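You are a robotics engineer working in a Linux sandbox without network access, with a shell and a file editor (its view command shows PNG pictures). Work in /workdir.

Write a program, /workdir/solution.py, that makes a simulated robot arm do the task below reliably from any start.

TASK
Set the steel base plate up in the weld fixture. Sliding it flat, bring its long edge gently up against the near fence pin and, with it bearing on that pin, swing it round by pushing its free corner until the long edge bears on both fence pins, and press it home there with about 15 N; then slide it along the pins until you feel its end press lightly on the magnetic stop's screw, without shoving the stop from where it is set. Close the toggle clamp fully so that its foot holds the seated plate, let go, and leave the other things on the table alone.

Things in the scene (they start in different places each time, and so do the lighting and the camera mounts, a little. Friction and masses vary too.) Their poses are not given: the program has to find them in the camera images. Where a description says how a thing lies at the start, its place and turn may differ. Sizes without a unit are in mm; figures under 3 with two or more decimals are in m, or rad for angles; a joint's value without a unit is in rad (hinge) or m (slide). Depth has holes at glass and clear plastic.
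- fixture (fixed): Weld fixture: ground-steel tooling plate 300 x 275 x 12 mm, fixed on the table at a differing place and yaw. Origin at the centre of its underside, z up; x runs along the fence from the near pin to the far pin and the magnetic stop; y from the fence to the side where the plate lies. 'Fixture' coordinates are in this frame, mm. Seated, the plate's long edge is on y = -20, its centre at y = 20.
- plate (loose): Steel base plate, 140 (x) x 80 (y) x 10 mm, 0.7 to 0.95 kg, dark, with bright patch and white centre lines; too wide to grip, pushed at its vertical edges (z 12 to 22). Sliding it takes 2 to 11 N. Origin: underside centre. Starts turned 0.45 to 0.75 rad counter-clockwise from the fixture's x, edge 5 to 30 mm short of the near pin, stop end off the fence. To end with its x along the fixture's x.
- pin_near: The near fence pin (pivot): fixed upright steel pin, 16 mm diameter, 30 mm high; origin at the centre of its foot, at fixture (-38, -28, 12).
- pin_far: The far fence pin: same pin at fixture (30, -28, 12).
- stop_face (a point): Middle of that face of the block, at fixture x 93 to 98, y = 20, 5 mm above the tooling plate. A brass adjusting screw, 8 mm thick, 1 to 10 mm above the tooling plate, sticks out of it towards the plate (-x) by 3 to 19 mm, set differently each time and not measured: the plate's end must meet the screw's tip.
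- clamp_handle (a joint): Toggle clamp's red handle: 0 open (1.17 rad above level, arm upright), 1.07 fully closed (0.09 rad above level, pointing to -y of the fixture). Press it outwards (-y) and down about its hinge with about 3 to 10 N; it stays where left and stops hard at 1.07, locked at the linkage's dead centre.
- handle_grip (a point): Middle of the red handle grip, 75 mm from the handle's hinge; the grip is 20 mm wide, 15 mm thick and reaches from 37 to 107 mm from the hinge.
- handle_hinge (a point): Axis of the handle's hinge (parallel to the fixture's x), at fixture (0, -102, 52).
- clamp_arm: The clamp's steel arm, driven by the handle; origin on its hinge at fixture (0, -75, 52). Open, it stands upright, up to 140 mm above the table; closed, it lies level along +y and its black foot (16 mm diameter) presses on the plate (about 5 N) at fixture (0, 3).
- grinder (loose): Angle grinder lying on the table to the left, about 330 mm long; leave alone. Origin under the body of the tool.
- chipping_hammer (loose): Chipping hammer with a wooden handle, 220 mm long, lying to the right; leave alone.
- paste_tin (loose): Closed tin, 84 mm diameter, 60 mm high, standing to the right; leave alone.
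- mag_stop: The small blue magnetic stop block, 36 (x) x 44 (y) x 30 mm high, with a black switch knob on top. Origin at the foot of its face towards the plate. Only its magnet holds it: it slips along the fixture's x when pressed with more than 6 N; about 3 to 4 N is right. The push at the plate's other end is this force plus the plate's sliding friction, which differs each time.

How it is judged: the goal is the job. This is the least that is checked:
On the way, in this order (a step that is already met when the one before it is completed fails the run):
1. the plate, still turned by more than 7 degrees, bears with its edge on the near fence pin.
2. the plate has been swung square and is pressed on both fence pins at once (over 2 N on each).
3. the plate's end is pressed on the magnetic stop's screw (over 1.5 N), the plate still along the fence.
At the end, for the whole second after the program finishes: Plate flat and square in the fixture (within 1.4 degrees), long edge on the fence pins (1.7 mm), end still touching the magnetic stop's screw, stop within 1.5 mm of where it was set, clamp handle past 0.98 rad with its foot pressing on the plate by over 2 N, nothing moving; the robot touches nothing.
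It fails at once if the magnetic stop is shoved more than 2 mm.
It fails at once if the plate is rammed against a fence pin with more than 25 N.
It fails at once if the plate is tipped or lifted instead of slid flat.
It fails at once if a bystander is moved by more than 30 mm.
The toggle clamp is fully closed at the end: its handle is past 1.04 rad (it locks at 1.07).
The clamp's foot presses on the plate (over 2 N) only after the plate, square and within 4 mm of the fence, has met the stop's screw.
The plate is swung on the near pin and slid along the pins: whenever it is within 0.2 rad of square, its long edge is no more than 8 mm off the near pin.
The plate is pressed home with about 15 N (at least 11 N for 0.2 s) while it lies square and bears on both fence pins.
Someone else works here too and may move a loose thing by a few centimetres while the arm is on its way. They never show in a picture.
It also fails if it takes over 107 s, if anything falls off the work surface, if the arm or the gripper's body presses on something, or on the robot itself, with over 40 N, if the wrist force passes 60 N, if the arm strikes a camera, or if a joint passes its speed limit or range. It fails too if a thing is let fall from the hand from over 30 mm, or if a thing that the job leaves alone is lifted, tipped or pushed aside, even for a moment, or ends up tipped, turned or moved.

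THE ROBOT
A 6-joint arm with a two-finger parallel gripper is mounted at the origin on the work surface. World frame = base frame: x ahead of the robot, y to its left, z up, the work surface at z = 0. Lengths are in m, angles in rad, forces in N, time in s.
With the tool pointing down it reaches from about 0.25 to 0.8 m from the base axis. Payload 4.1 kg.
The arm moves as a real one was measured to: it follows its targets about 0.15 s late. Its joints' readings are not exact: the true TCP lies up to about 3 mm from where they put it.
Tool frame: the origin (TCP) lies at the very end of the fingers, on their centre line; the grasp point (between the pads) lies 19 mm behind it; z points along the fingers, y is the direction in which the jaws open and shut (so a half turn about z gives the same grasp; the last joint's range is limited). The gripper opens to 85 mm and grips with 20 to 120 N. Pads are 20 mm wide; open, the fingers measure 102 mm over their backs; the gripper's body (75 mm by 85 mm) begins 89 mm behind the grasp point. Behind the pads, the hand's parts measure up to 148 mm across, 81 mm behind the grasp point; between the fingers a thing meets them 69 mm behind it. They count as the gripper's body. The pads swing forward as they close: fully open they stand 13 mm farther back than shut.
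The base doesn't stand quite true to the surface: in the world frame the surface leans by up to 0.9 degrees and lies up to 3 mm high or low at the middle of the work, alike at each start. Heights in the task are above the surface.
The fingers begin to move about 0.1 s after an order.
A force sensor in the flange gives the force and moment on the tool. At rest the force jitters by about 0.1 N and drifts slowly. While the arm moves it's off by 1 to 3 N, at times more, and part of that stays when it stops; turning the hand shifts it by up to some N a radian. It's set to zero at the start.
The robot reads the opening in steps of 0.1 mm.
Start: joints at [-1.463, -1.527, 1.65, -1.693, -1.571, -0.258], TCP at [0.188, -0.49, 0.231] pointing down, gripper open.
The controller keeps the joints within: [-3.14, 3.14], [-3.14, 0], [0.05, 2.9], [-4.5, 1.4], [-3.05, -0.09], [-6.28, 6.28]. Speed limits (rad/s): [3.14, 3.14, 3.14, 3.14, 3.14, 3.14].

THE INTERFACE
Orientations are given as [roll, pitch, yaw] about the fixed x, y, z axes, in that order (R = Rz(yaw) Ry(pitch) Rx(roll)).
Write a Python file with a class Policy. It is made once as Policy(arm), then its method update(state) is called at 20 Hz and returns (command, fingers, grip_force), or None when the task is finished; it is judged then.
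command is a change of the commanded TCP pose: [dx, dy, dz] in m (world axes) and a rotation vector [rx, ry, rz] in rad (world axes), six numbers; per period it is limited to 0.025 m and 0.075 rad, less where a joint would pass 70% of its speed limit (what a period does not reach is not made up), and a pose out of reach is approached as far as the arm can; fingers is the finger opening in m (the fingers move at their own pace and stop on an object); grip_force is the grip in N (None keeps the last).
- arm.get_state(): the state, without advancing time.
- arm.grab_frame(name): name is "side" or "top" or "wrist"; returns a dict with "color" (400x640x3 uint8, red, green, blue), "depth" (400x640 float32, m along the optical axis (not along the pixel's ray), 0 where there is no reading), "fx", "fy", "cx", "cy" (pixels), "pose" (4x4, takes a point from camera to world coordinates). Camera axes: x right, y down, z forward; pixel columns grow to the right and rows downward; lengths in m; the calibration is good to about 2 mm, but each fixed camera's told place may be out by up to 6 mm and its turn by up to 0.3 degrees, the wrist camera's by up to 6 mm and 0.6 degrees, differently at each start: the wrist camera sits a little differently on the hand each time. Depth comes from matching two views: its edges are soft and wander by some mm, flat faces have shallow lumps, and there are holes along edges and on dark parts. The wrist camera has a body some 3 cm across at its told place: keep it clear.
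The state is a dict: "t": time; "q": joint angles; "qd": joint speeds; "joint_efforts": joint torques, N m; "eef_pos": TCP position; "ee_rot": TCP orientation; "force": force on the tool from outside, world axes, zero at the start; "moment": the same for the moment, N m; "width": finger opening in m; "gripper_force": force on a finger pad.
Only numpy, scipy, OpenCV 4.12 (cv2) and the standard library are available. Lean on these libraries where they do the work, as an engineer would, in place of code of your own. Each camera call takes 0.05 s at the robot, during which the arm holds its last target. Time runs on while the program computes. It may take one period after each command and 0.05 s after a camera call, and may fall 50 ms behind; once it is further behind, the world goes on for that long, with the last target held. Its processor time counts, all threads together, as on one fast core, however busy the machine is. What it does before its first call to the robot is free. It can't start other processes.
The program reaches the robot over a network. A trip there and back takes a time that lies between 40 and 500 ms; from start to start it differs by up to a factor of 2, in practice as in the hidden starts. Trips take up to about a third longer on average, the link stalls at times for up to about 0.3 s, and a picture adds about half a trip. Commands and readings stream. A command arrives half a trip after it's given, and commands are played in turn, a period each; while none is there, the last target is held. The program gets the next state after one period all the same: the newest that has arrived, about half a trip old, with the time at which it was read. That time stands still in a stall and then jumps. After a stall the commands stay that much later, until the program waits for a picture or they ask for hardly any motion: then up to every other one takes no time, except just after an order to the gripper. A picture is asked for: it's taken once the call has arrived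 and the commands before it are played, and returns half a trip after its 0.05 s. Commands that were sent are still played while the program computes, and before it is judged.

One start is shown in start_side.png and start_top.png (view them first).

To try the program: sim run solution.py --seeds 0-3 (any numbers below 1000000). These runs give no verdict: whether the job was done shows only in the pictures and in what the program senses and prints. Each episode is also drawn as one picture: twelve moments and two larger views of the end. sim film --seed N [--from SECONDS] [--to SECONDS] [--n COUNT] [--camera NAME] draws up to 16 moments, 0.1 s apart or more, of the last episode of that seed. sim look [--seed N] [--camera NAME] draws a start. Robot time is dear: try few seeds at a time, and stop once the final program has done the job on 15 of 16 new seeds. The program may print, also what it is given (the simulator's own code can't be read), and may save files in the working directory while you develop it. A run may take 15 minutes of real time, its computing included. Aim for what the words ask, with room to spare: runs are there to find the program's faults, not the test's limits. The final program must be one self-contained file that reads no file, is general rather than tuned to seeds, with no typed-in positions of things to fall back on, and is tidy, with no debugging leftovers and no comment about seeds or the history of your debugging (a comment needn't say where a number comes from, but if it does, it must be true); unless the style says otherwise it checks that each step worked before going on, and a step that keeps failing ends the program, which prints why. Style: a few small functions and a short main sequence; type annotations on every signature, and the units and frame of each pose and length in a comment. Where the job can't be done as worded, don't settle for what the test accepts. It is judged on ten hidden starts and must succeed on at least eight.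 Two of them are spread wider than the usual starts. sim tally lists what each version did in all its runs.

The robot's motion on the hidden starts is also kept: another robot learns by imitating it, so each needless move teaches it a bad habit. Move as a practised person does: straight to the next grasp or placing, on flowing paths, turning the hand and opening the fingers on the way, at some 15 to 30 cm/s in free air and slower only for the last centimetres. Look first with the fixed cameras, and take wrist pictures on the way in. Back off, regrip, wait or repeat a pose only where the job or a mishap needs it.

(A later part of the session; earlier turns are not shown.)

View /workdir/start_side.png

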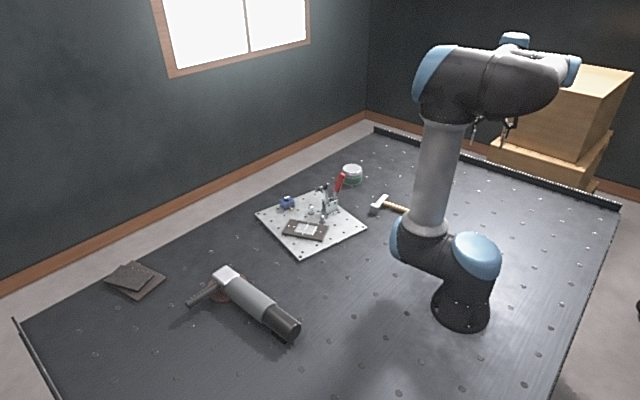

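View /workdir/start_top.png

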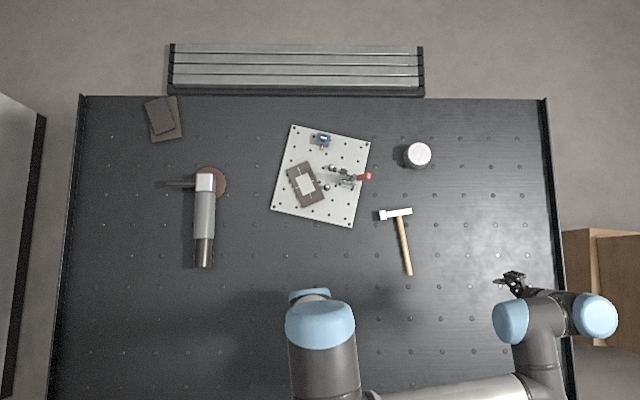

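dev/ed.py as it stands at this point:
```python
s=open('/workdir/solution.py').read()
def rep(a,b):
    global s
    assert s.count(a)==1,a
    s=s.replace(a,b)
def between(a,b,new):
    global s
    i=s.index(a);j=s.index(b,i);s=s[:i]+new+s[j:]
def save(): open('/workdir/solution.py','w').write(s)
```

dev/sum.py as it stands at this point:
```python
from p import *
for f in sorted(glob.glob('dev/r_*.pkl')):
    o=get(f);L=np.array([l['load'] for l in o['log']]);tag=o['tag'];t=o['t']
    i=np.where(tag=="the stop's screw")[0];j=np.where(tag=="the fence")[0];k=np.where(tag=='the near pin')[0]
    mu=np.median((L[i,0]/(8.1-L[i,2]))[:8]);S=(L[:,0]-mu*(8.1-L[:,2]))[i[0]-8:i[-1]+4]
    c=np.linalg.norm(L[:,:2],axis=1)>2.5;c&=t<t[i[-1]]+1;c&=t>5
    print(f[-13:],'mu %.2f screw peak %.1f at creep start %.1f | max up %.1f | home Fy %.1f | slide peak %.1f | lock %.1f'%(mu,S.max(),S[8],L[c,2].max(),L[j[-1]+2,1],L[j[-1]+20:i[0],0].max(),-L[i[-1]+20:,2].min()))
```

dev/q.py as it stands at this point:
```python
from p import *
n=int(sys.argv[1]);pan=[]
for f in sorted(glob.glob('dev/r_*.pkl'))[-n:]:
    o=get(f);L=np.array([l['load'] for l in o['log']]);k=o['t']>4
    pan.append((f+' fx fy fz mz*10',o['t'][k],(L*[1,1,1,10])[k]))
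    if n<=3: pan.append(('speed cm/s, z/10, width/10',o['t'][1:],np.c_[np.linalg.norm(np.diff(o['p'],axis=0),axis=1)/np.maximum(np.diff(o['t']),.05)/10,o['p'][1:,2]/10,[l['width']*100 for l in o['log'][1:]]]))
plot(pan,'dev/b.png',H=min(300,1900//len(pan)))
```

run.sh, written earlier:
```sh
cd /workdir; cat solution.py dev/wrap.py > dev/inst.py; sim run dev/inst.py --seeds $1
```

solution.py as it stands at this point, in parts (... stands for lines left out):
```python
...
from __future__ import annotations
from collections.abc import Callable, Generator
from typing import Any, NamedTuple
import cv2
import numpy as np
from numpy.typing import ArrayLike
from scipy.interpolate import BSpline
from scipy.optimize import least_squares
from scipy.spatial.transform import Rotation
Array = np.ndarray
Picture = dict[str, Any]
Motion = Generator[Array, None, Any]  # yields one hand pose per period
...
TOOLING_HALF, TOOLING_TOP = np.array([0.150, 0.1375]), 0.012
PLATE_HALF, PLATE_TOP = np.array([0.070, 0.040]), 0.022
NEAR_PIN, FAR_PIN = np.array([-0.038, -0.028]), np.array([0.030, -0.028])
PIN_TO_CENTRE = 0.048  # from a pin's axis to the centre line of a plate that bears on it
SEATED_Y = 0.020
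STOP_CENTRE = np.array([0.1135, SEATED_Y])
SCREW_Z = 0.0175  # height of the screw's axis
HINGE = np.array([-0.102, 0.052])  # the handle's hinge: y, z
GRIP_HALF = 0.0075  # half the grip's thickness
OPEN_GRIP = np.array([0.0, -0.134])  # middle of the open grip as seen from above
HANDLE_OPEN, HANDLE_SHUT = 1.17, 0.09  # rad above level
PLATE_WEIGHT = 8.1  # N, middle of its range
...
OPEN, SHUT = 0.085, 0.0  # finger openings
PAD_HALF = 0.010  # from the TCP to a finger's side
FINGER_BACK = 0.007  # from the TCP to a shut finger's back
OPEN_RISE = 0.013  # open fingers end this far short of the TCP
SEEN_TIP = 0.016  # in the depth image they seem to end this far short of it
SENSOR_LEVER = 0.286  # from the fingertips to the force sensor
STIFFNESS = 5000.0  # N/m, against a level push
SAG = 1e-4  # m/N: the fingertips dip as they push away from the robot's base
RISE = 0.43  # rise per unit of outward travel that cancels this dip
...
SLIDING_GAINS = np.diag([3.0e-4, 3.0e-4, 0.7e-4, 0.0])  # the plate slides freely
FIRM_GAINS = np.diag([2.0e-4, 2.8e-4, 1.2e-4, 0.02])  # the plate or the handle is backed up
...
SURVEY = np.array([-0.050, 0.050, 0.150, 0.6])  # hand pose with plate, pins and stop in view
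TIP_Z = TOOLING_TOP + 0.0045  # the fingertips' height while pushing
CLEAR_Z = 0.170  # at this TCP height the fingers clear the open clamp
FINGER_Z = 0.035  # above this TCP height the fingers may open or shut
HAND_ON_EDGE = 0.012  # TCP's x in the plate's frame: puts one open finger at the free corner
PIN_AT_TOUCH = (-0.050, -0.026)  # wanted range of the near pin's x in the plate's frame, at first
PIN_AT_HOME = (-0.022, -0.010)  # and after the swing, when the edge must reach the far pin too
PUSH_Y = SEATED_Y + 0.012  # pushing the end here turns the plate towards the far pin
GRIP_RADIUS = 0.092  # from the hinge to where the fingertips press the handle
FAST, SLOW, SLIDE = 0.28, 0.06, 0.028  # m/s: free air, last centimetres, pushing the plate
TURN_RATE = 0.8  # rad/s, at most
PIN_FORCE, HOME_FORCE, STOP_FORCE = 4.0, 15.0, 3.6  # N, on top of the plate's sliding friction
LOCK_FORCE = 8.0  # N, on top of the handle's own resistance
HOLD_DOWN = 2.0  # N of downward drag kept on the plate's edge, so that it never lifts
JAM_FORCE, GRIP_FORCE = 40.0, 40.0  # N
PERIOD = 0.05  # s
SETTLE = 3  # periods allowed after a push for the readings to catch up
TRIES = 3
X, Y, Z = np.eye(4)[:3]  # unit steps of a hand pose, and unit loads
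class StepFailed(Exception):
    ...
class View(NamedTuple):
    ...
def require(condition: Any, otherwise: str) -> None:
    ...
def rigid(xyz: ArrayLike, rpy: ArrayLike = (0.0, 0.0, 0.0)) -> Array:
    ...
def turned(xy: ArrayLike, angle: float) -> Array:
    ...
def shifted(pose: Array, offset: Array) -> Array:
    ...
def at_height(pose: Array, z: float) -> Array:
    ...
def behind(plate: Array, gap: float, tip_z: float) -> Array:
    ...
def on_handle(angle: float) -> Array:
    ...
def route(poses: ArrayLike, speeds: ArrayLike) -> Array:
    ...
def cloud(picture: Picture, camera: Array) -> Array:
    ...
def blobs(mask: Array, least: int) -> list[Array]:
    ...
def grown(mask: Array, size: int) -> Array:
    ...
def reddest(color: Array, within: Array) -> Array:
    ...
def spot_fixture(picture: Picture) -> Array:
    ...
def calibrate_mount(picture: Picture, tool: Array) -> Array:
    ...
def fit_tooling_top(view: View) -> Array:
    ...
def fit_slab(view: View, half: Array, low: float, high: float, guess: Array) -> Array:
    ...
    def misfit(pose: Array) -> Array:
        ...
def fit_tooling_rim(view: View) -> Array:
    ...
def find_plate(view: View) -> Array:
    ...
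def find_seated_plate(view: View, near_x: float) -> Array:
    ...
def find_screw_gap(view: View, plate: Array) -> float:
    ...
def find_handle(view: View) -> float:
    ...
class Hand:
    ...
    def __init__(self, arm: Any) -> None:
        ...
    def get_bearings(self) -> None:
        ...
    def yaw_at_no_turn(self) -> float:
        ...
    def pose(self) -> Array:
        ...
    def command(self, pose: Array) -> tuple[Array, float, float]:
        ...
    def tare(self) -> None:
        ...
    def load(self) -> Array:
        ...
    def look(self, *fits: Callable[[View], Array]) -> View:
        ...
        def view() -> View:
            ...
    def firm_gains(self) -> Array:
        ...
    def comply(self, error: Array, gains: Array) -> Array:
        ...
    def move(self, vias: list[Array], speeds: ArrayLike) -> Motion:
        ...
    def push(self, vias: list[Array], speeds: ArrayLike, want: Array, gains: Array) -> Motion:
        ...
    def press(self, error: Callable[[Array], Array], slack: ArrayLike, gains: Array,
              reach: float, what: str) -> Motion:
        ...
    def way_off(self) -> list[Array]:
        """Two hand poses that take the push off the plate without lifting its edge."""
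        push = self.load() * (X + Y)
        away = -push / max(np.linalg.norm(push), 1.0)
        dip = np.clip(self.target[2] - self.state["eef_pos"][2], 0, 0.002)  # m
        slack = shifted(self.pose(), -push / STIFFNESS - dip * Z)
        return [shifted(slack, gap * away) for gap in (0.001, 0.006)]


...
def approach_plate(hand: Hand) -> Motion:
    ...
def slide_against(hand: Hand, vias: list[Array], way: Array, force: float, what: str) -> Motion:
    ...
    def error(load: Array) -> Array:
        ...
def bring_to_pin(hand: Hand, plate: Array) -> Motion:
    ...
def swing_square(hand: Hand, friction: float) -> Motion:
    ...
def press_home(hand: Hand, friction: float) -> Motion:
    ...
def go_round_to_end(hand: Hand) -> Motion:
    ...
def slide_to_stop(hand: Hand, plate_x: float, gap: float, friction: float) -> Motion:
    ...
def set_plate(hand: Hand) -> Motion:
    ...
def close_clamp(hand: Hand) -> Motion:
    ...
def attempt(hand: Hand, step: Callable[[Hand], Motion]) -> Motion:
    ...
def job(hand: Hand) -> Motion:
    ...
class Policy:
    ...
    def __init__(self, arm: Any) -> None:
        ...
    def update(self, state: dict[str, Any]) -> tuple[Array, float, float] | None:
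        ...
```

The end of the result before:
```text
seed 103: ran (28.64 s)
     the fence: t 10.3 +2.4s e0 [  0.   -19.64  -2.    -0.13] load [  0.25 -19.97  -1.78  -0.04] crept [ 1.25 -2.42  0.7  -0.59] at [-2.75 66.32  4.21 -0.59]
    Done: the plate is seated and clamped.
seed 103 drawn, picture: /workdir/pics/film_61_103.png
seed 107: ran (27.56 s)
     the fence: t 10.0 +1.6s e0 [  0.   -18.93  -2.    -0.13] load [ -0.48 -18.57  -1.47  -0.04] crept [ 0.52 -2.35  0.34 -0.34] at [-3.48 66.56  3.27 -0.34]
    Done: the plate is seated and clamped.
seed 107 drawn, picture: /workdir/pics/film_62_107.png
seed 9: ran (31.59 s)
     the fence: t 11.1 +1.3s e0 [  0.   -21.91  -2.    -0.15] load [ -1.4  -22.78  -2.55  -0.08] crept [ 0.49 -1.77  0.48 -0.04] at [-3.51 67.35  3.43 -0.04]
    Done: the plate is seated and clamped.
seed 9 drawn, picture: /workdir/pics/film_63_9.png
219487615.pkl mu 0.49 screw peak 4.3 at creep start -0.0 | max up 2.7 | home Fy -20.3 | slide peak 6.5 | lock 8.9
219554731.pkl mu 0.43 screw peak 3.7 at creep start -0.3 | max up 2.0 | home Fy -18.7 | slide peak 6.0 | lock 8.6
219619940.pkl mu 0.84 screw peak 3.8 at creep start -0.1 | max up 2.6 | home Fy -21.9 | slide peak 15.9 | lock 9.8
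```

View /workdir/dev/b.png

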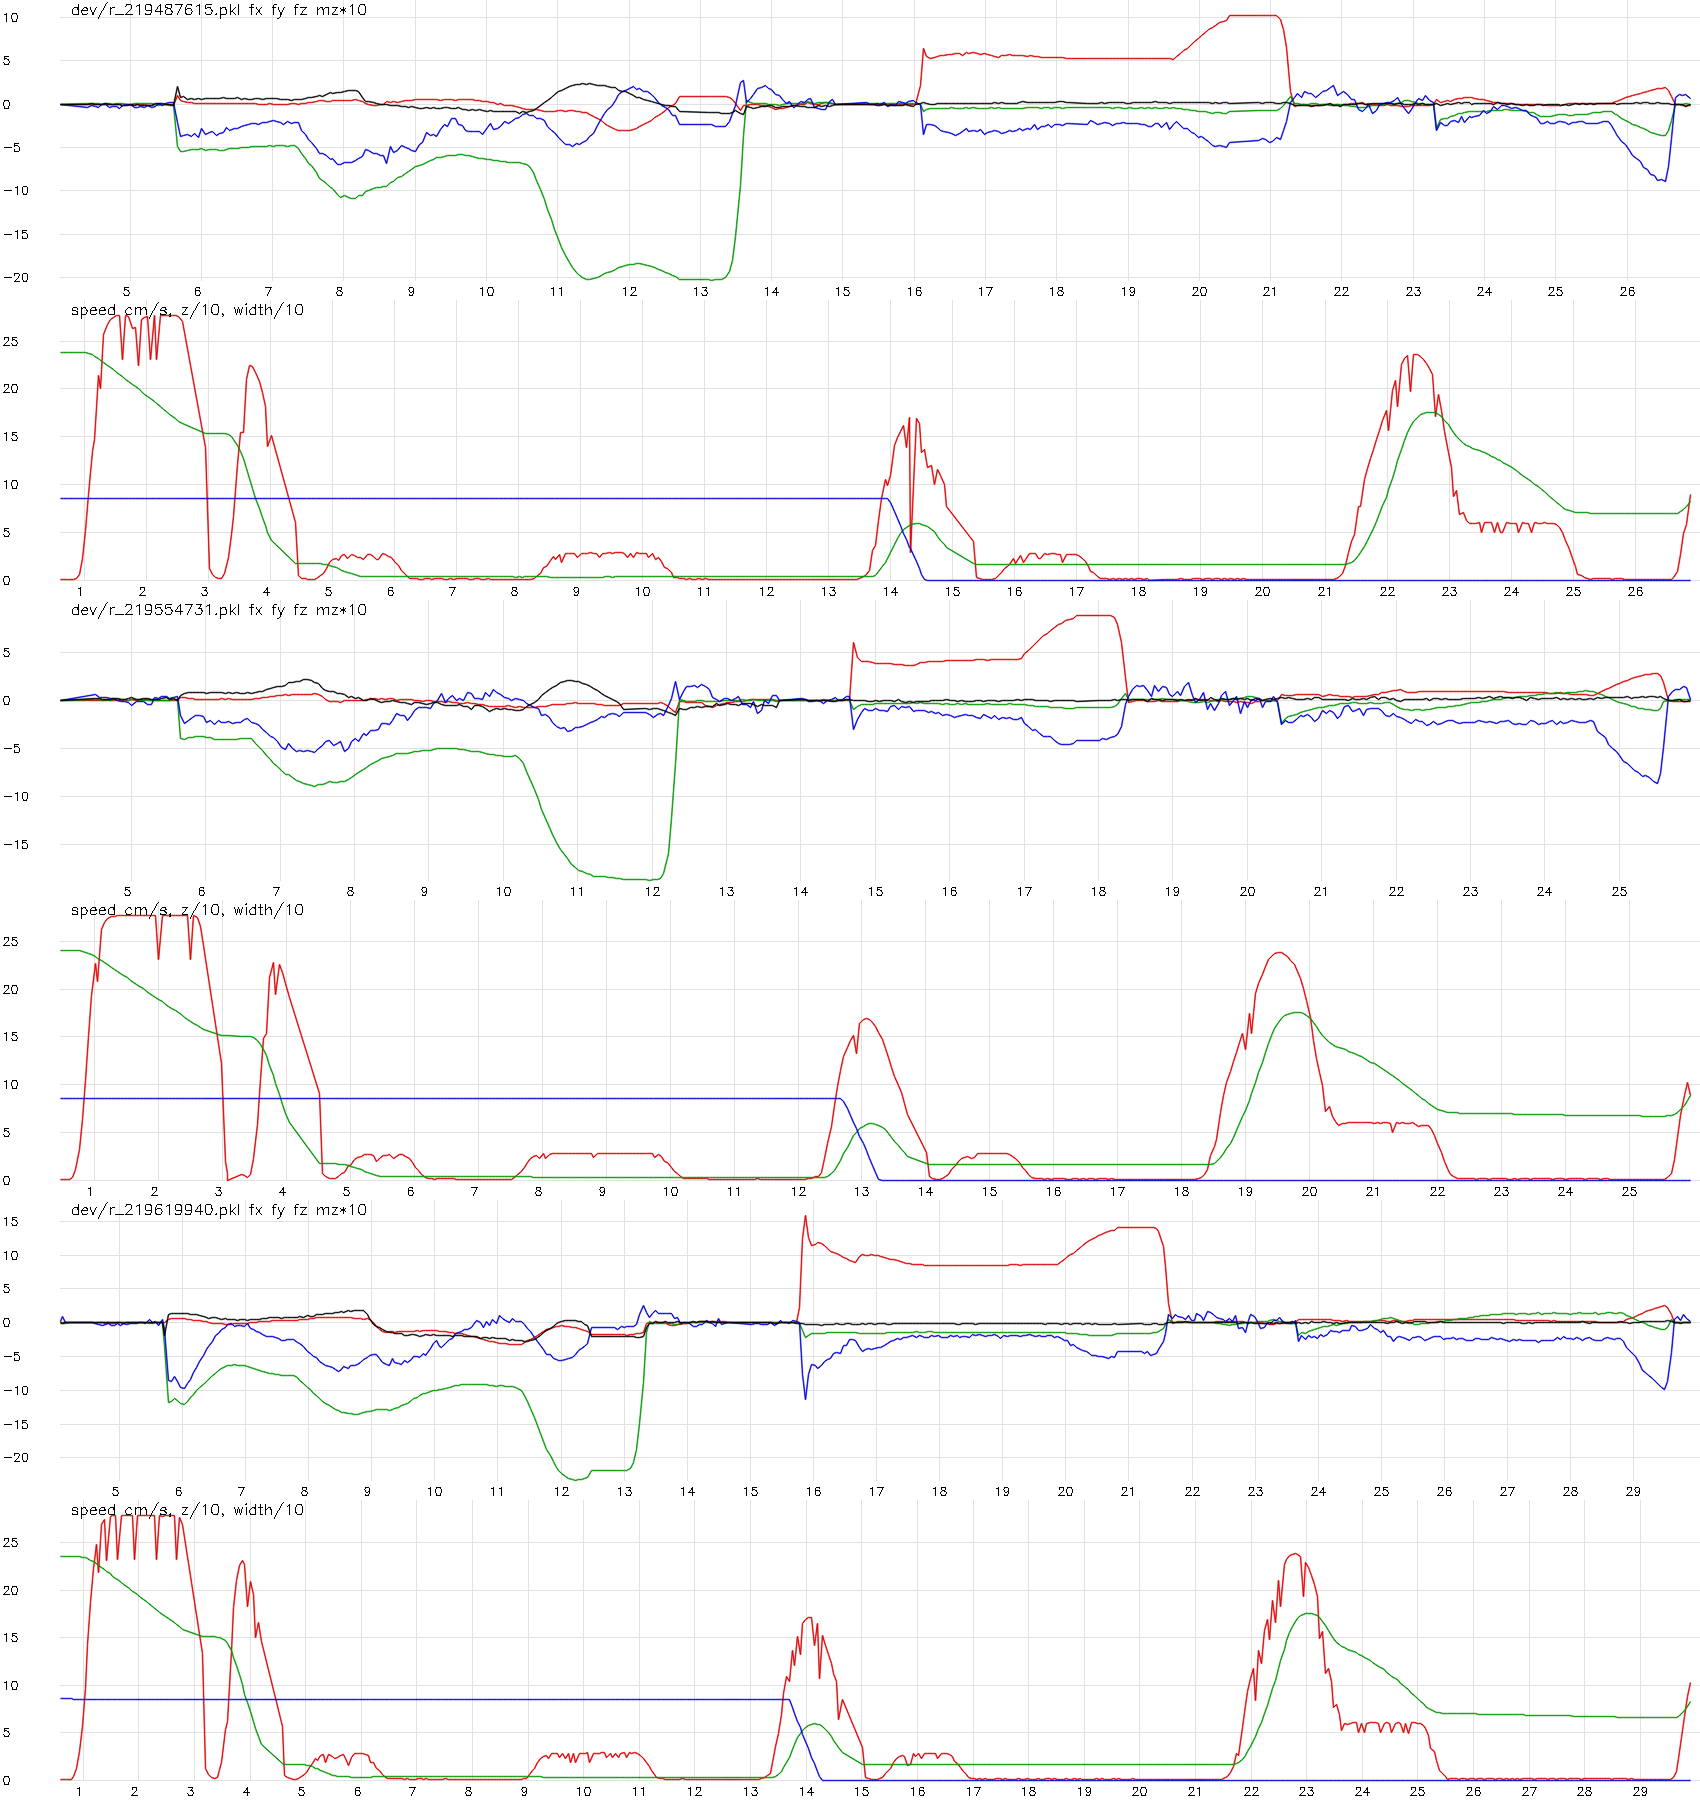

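```bash
cd /workdir; python3 - <<'E'
import sys;sys.path.insert(0,'dev')
from ed import *
rep("""dip = np.clip(self.target[2] - self.state["eef_pos"][2], 0, 0.002)  # m""","""dip = np.clip(1.5 * (self.target[2] - self.state["eef_pos"][2]), 0, 0.002)  # m""")
save()
E
awk 'length>100{print FILENAME": "FNR": "length}' solution.py; mv dev/r_*.pkl dev/old; sh dev/run.sh 2000-2015 > dev/final.txt; grep "^seed.*: \|peaks\|Done\|Stop\|Try\| plate \[" dev/final.txt | grep -v drawn | sed 's/.*share of its limit)://' | paste -sd' ' | sed 's/seed /\nseed /g; s/  */ /g'; python3 dev/sum.py; grep "handle 0\| id " dev/final.txt | paste - -; grep -A1 "screw: t" dev/final.txt | grep -v '^--' | sed 's/.*crept//' | paste - -; python3 dev/q.py 16
```

View /workdir/dev/b.png

```text

seed 2000: ran (30.66 s, 0.06 s of it while the program computed) {'wrist_N': 21.44, 'joint_speed': 0.23} fix [-4.8 -5.21] 1.25 plate [-45.86 44.34 32.75] pin [-32.52 -65.09] fix [0.99 0.93] -0.08 plate [-46.18 44.95 32.9 ] pin [-32.75 -65.7 ] Done: the plate is seated and clamped. 
seed 2001: ran (27.77 s) {'wrist_N': 19.76, 'joint_speed': 0.22} fix [ 0.34 -3.59] 0.36 plate [-47.67 45.25 39.34] pin [-38.96 -62.79] fix [ 1.12 -0.24] 0.02 plate [-48.29 45.57 39.29] pin [-38.62 -63.46] Done: the plate is seated and clamped. 
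seed 2002: ran (29.12 s, 0.06 s of it while the program computed) {'wrist_N': 19.68, 'joint_speed': 0.22} fix [ 0.63 -6.05] 0.43 plate [-45.18 43.64 28.54] pin [-27.93 -66.36] fix [ 0.47 -0.03] -0.05 plate [-45.4 43.75 28.8 ] pin [-28.08 -66.44] Done: the plate is seated and clamped. 
seed 2003: ran (29.82 s, 0.06 s of it while the program computed) {'wrist_N': 23.3, 'joint_speed': 0.24} fix [ 6.61 -4.15] 0.94 plate [-42.18 43.64 29.78] pin [-31.95 -64.26] fix [0.74 0.08] -0.09 plate [-42.81 43.98 29.98] pin [-31.8 -64.75] Done: the plate is seated and clamped. 
seed 2004: ran (27.08 s) {'wrist_N': 19.85, 'joint_speed': 0.2} fix [ 3.04 -0.52] 0.35 plate [-46.86 42.81 35.13] pin [-33.5 -63.01] fix [0.81 0.19] -0.13 plate [-47.56 43.3 35.15] pin [-33.23 -63.8 ] Done: the plate is seated and clamped. 
seed 2005: ran (32.21 s) {'wrist_N': 20.51, 'joint_speed': 0.22} fix [ 3.18 -0.81] 0.06 plate [-51.69 47.35 37.31] pin [-34.78 -68.23] fix [1.36 1.04] 0.04 plate [-52.4 48.03 37.37] pin [-34.7 -69.17] Done: the plate is seated and clamped. 
seed 2006: ran (28.77 s) {'wrist_N': 21.21, 'joint_speed': 0.21} fix [-3.46 4.83] 0.03 plate [-49.31 50.71 32.91] pin [-33.28 -72.22] fix [ 0.69 -0.11] 0.02 plate [-49.83 51.32 32.9 ] pin [-33.14 -73.03] Done: the plate is seated and clamped. 
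seed 2007: ran (30.04 s) {'wrist_N': 21.49, 'joint_speed': 0.2} fix [ 0.94 -1.85] -0.12 plate [-48.92 47.41 27.58] pin [-25.24 -71.9 ] fix [1.46 0.79] -0.03 plate [-49.29 47.47 27.68] pin [-25.06 -72.08] Done: the plate is seated and clamped. 
seed 2008: ran (31.31 s, 0.11 s of it while the program computed) {'wrist_N': 21.85, 'joint_speed': 0.2} fix [4.74 6.22] 0.26 plate [-49.12 49.28 41.61] pin [-42.99 -65.18] fix [1.43 1.22] 0.13 plate [-49.84 49.45 41.82] pin [-42.82 -65.62] Done: the plate is seated and clamped. 
seed 2009: ran (27.48 s, 0.06 s of it while the program computed) {'wrist_N': 21.2, 'joint_speed': 0.25} fix [-1.19 0.33] 0.74 plate [-48.92 43.64 30.85] pin [-27.35 -67.1 ] fix [ 2.15 -0.1 ] -0.07 plate [-49.49 44.51 30.85] pin [-27.32 -68.14] Done: the plate is seated and clamped. 
seed 2010: ran (31.83 s, 0.05 s of it while the program computed) {'wrist_N': 21.33, 'joint_speed': 0.22} fix [ 9.85 -4.51] 0.12 plate [-43.58 46.93 40.49] pin [-44.41 -60.61] fix [0.06 1.14] -0.06 plate [-44.41 47.13 40.73] pin [-44.17 -61.11] Done: the plate is seated and clamped. 
seed 2011: ran (26.57 s, 0.17 s of it while the program computed) {'wrist_N': 18.65, 'joint_speed': 0.2} fix [-0.31 3.89] -0.92 plate [-45.49 45.83 41.24] pin [-43.04 -60.45] fix [2.14 0.42] 0.10 plate [-46.14 46.21 41.2 ] pin [-42.75 -61.21] Done: the plate is seated and clamped. 
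seed 2012: ran (28.16 s) {'wrist_N': 20.84, 'joint_speed': 0.2} fix [3.28 2.8 ] 0.43 plate [-43.5 49.02 33.09] pin [-37.44 -67.53] fix [ 0.19 -0.27] -0.02 plate [-43.93 49.56 33.16] pin [-37.46 -68.18] Done: the plate is seated and clamped. 
seed 2013: ran (28.23 s) {'wrist_N': 20.48, 'joint_speed': 0.21} fix [-0.63 1.46] 1.16 plate [-43.56 46.94 42.15] pin [-46.17 -59.29] fix [1.92 0.62] -0.00 plate [-43.63 47.13 42.24] pin [-46.34 -59.41] Done: the plate is seated and clamped. 
seed 2014: ran (28.7 s) {'wrist_N': 19.79, 'joint_speed': 0.22} fix [1.6 3.36] 0.45 plate [-44.02 50.93 38.84] pin [-44.81 -65.25] fix [1. 0.66] 0.02 plate [-44.51 51.44 38.99] pin [-44.92 -65.84] Done: the plate is seated and clamped. 
seed 2015: ran (26.68 s, 0.05 s of it while the program computed) {'wrist_N': 18.65, 'joint_speed': 0.22} fix [-1.9 0.93] 0.23 plate [-50.22 43.4 40.72] pin [-37.32 -62.09] fix [ 0.56 -0.13] -0.04 plate [-50.98 43.7 40.61] pin [-36.81 -62.88] Done: the plate is seated and clamped.
219714086.pkl mu 0.69 screw peak 3.9 at creep start 0.0 | max up 0.8 | home Fy -21.3 | slide peak 11.5 | lock 9.2
219715815.pkl mu 0.72 screw peak 3.8 at creep start -0.5 | max up 2.2 | home Fy -22.0 | slide peak 10.8 | lock 9.3
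219715940.pkl mu 0.44 screw peak 3.6 at creep start -0.2 | max up -0.3 | home Fy -19.7 | slide peak 6.2 | lock 9.3
219715996.pkl mu 0.46 screw peak 3.8 at creep start -0.1 | max up 0.0 | home Fy -19.5 | slide peak 5.3 | lock 8.4
219774891.pkl mu 0.55 screw peak 3.6 at creep start -0.1 | max up 1.2 | home Fy -19.8 | slide peak 7.4 | lock 8.7
219778113.pkl mu 0.57 screw peak 3.8 at creep start 0.2 | max up 0.6 | home Fy -20.6 | slide peak 9.5 | lock 9.8
219778765.pkl mu 0.69 screw peak 3.6 at creep start 0.2 | max up -0.6 | home Fy -21.3 | slide peak 10.2 | lock 8.7
219781702.pkl mu 0.61 screw peak 4.2 at creep start -0.0 | max up 0.6 | home Fy -21.2 | slide peak 11.1 | lock 9.0
219840405.pkl mu 0.65 screw peak 3.6 at creep start -0.2 | max up -0.5 | home Fy -21.6 | slide peak 10.0 | lock 9.7
219849144.pkl mu 0.59 screw peak 3.5 at creep start -0.1 | max up -1.7 | home Fy -21.4 | slide peak 8.1 | lock 12.0
219858818.pkl mu 0.71 screw peak 3.7 at creep start -0.1 | max up 1.5 | home Fy -21.5 | slide peak 10.8 | lock 9.5
219862659.pkl mu 0.37 screw peak 3.6 at creep start -0.2 | max up 0.4 | home Fy -18.6 | slide peak 3.8 | lock 8.6
219916202.pkl mu 0.61 screw peak 3.7 at creep start -0.1 | max up 0.3 | home Fy -20.7 | slide peak 8.7 | lock 8.5
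219920455.pkl mu 0.46 screw peak 3.8 at creep start 0.0 | max up 1.0 | home Fy -19.4 | slide peak 5.3 | lock 8.8
219936753.pkl mu 0.43 screw peak 3.7 at creep start -0.2 | max up -0.3 | home Fy -19.5 | slide peak 4.6 | lock 8.9
219943645.pkl mu 0.40 screw peak 3.8 at creep start -0.1 | max up 1.3 | home Fy -18.6 | slide peak 5.5 | lock 8.8
     handle 0.089	     id 219714086 mount [-0.56 -1.37  2.71] fixture [518.08  -5.81  -0.16] 0.5799066096526673
     handle 0.090	     id 219715996 mount [ 2.88 -5.4   1.14] fixture [ 607.56 -116.75   -2.78] 13.504271901596411
     handle 0.091	     id 219715940 mount [0.45 1.86 0.07] fixture [594.79  70.04   2.24] -9.704498080961557
     handle 0.089	     id 219715815 mount [ 1.14 -2.37 -4.44] fixture [521.7   30.47   0.34] 14.673991172056574
     handle 0.088	     id 219774891 mount [ 1.44  0.95 -1.18] fixture [ 588.63 -144.15   -2.93] 5.061453871260042
     handle 0.089	     id 219778113 mount [-4.78  1.03 -0.12] fixture [602.51  72.62   2.66] 11.98634636132023
     handle 0.087	     id 219778765 mount [ 2.07 -3.16  2.67] fixture [622.38  23.84  -0.41] -3.569838984004562
     handle 0.091	     id 219781702 mount [-4.47 -3.07 -1.14] fixture [ 570.4  -116.63   -2.89] 4.930650709861396
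     handle 0.090	     id 219840405 mount [-0.74 -6.01  2.18] fixture [601.81 -37.56  -0.56] -13.471685551253586
     handle 0.088	     id 219849144 mount [-1.21 -5.03  2.59] fixture [508.59 109.79  -1.21] -1.7593129325176733
     handle 0.086	     id 219858818 mount [-1.16 -2.94 -1.5 ] fixture [564.23  31.14   2.62] -7.087542445407223
     handle 0.086	     id 219862659 mount [-3.29  2.93  1.31] fixture [ 545.74 -134.34   -2.95] -7.014752365615735
     handle 0.090	     id 219916202 mount [-1.23 -3.84  3.02] fixture [ 557.73 -105.1    -0.89] -5.729074847202057
     handle 0.091	     id 219920455 mount [-1.05  2.83 -0.24] fixture [ 483.78 -129.46   -3.03] 13.003376678873977
     handle 0.091	     id 219936753 mount [-2.41  0.44 -4.74] fixture [567.    -4.92  -0.36] 1.1383907251961176
     handle 0.089	     id 219943645 mount [ 1.28 -4.02  1.84] fixture [ 537.66 -161.49   -2.45] 13.806322370213067
 [3.43 0.   0.23 0.  ] at [-54.75  32.    17.07   0.  ]	     seated [20.84 20.11 -0.18]
 [2.53 0.   0.16 0.  ] at [-64.87  32.    16.73   0.  ]	     seated [11.46 20.36  0.2 ]
 [ 2.36 -0.    0.07  0.  ] at [-58.18  32.    16.57   0.  ]	     seated [18.34 20.05 -0.07]
 [ 3.43 -0.    0.19  0.  ] at [-66.53  32.    17.02   0.  ]	     seated [ 9.38 20.28  0.06]
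 [2.86 0.   0.11 0.  ] at [-63.41  32.    16.7    0.  ]	     seated [12.67 20.33  0.1 ]
 [3.27 0.   0.2  0.  ] at [-61.9   32.    16.94   0.  ]	     seated [13.77 20.21 -0.08]
 [ 3.18 -0.    0.13  0.  ] at [-66.51  32.    16.89   0.  ]	     seated [ 9.54 20.07 -0.04]
 [2.99 0.   0.31 0.  ] at [-56.16  32.    17.24   0.  ]	     seated [19.92 20.29  0.01]
 [3.31 0.   0.21 0.  ] at [-64.85  32.    17.01   0.  ]	     seated [10.46 20.02 -0.15]
 [3.32 0.   0.29 0.  ] at [-54.58  32.    17.24   0.  ]	     seated [20.95 20.92  0.34]
 [3.48 0.   0.11 0.  ] at [-60.06  32.    16.81   0.  ]	     seated [15.42 19.81 -0.12]
 [2.01 0.   0.02 0.  ] at [-64.12  32.    16.42   0.  ]	     seated [12.38 20.52 -0.1 ]
 [ 2.09 -0.    0.08  0.  ] at [-66.52  32.    16.68   0.  ]	     seated [ 9.86 20.29 -0.04]
 [2.5  0.   0.14 0.  ] at [-58.85  32.    16.66   0.  ]	     seated [17.53 20.08 -0.17]
 [2.43 0.   0.13 0.  ] at [-68.2   32.    16.62   0.  ]	     seated [ 7.99 20.07  0.09]
 [2.68 0.   0.08 0.  ] at [-70.64  32.    16.53   0.  ]	     seated [ 5.89 20.31  0.09]
```

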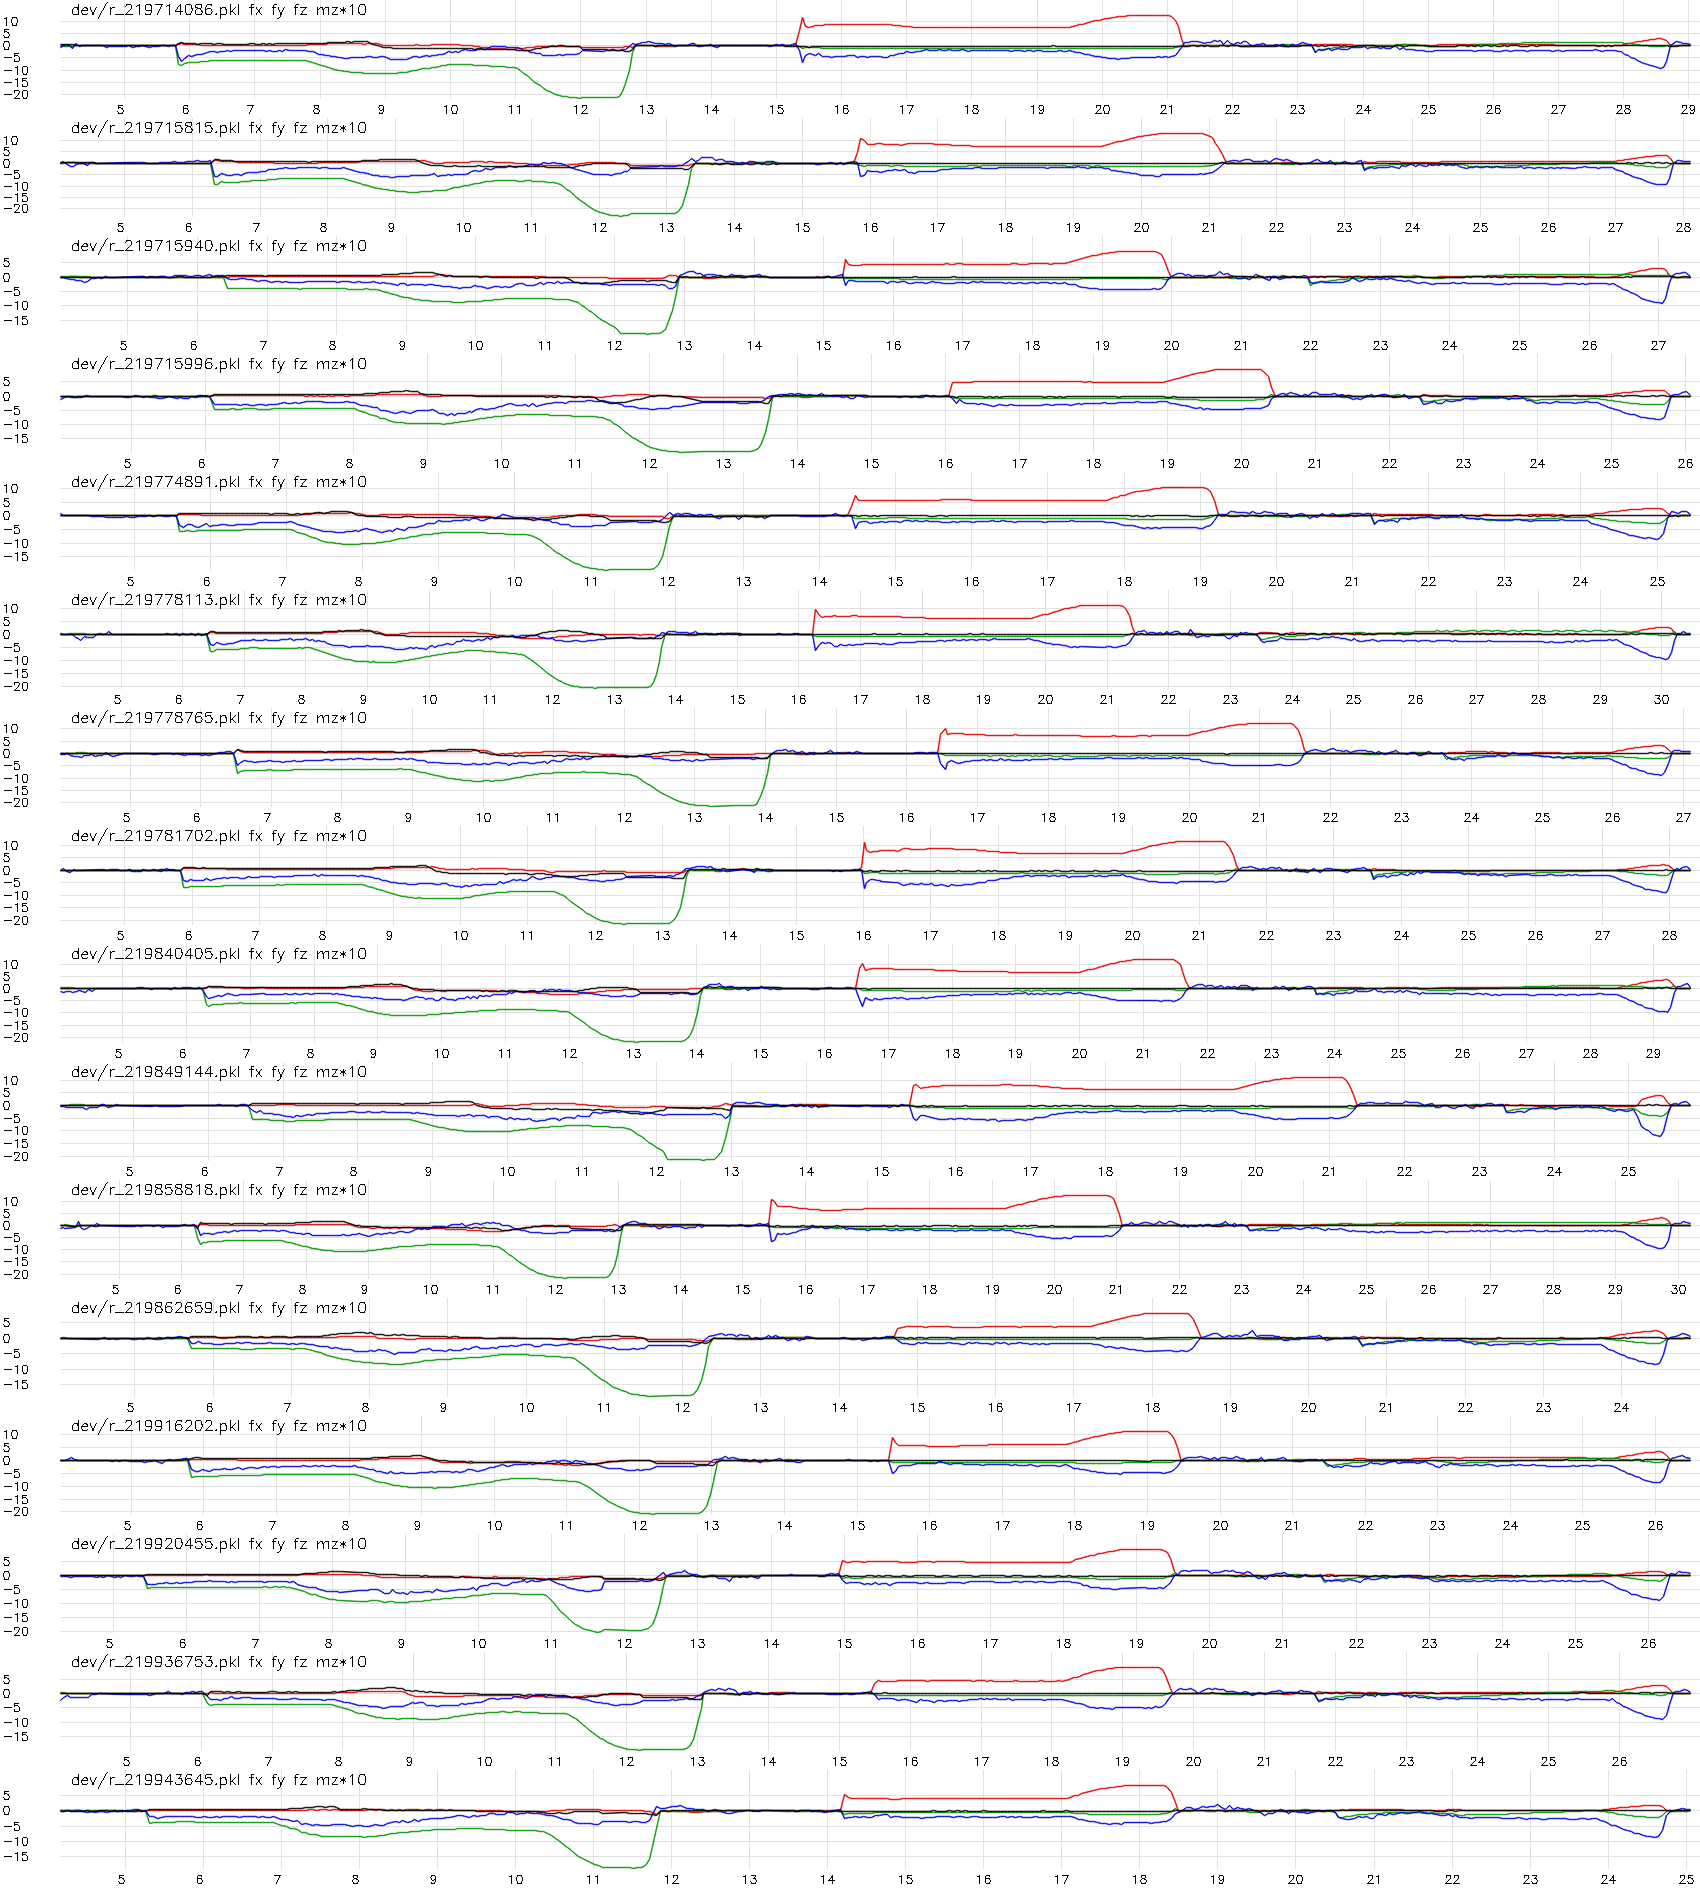

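```bash
cd /workdir; mv dev/r_*.pkl dev/old; cat solution.py dev/wrap.py > dev/inst2.py; cat >> dev/inst2.py <<'E'
def _peek(hand):
    yield from hand.move([at_height(hand.pose(),.2),np.array([.03,.085,.2,0]),np.array([.07,.085,.06,0])],.25)
    for _ in range(10): yield hand.pose()
    hand.look()
def job(hand):
    hand.get_bearings();F=hand.fixture
    yield from hand.move([SURVEY],FAST);hand.look(fit_tooling_top,fit_tooling_rim);F=hand.fixture
    yield from _peek(hand);a=_FR[-1]
    yield from hand.move([at_height(hand.pose(),.15)],FAST)
    yield from attempt(hand,set_plate);yield from attempt(hand,close_clamp)
    hand.fixture=F;hand.next_opening=OPEN;yield from _peek(hand);b=_FR[-1]
    A,B=(x['color'] for x in (a,b));m=(A[...,2]>1.3*A[...,0]);r,c=np.where(cv2.erode(m.astype('u1'),np.ones((5,5))));sl=np.s_[r.min()-5:r.max()+5,c.min()-8:c.max()-10]
    g=lambda x:cv2.cvtColor(x[sl],cv2.COLOR_RGB2GRAY).astype('f4')
    print('stop shift px',cv2.phaseCorrelate(g(A),g(B)))
    cv2.imwrite('/workdir/dev/a.png',cv2.resize(np.hstack([A,B])[...,::-1],None,fx=1.5,fy=1.5))
E
sim run dev/inst2.py --seeds 2003 | grep "seed\|shift\|Done\|Stop\|rror"; sim run solution.py --seeds 3000; sim tally | tail -8
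```

View /workdir/dev/a.png

```text
seed 2003: ran (36.9 s, 0.05 s of it while the program computed)
    stop shift px ((0.07817939264015905, -0.0009658642505385728), 0.9690370318624708)
    Done: the plate is seated and clamped.
seed 2003 drawn, picture: /workdir/pics/film_80_2003.png
seed 3000: ran (29.24 s)
  peaks (forces smoothed over 0.04 s; joint_speed as a share of its limit): {'wrist_N': 18.75, 'joint_speed': 0.22}
  printed:
    Done: the plate is seated and clamped.
seed 3000 drawn, picture: /workdir/pics/film_81_3000.png
1 run
version 8, dev/inst.py: 6 runs, on seeds 6-11; peak wrist force 25 N, highest fall 0 mm, largest shift of a thing to be left alone 0 mm
version 9, dev/inst.py: 2 runs, on seeds 9-10; peak wrist force 24 N, highest fall 0 mm, largest shift of a thing to be left alone 0 mm
version 10, dev/inst2.py: 1 runs, on seeds 5; peak wrist force 20 N, highest fall 0 mm, largest shift of a thing to be left alone 0 mm
version 11, dev/inst.py: 8 runs, on seeds 100-107; peak wrist force 22 N, highest fall 0 mm, largest shift of a thing to be left alone 0 mm
version 12, dev/inst.py: 3 runs, on seeds 9,103,107; peak wrist force 24 N, highest fall 0 mm, largest shift of a thing to be left alone 0 mm
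version 13, dev/inst.py: 16 runs, on seeds 2000-2015; peak wrist force 23 N, highest fall 0 mm, largest shift of a thing to be left alone 0 mm
version 14, dev/inst2.py: 1 runs, on seeds 2003; peak wrist force 23 N, highest fall 0 mm, largest shift of a thing to be left alone 0 mm
version 15, solution.py as it stands: 1 runs, on seeds 3000; peak wrist force 19 N, highest fall 0 mm, largest shift of a thing to be left alone 0 mm
```

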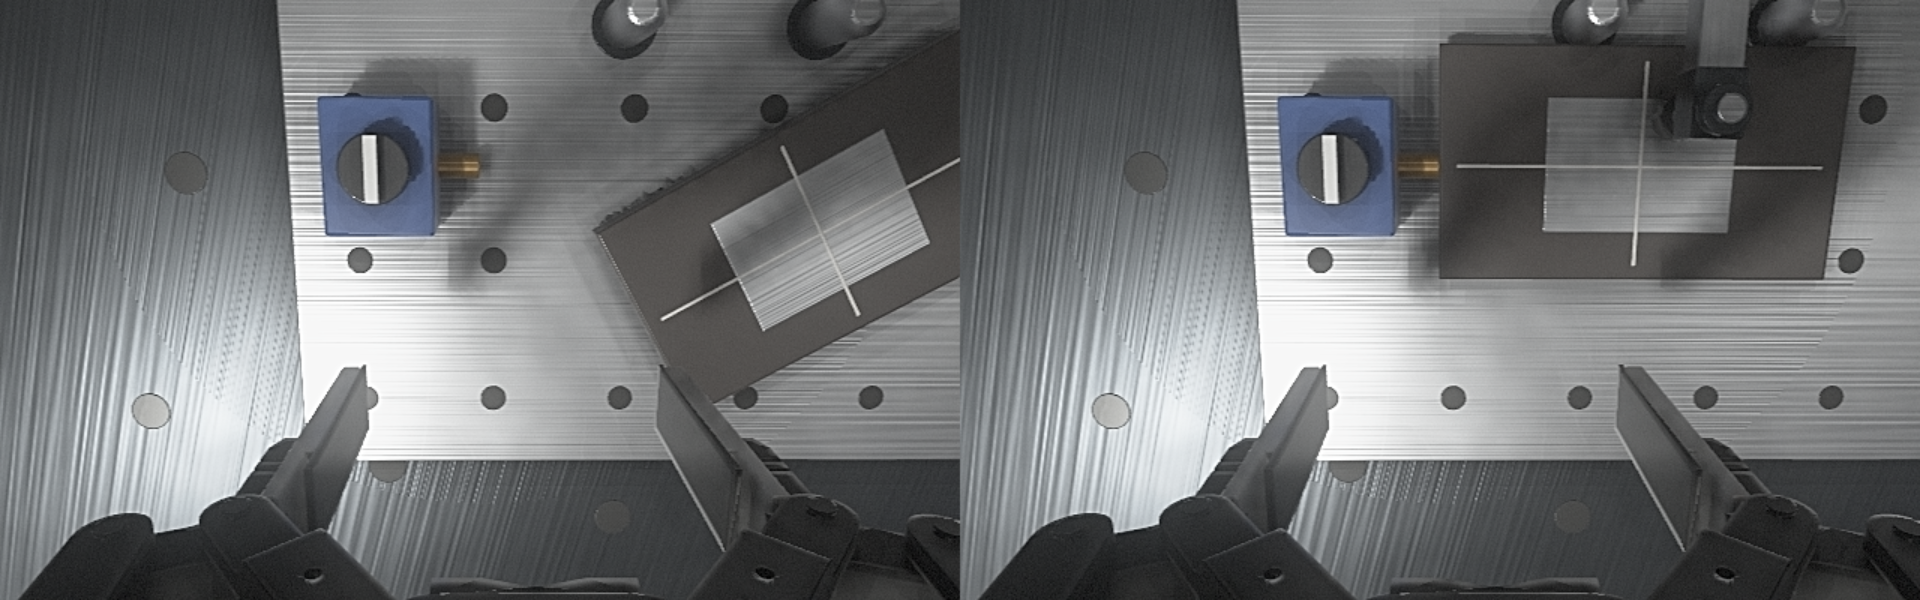

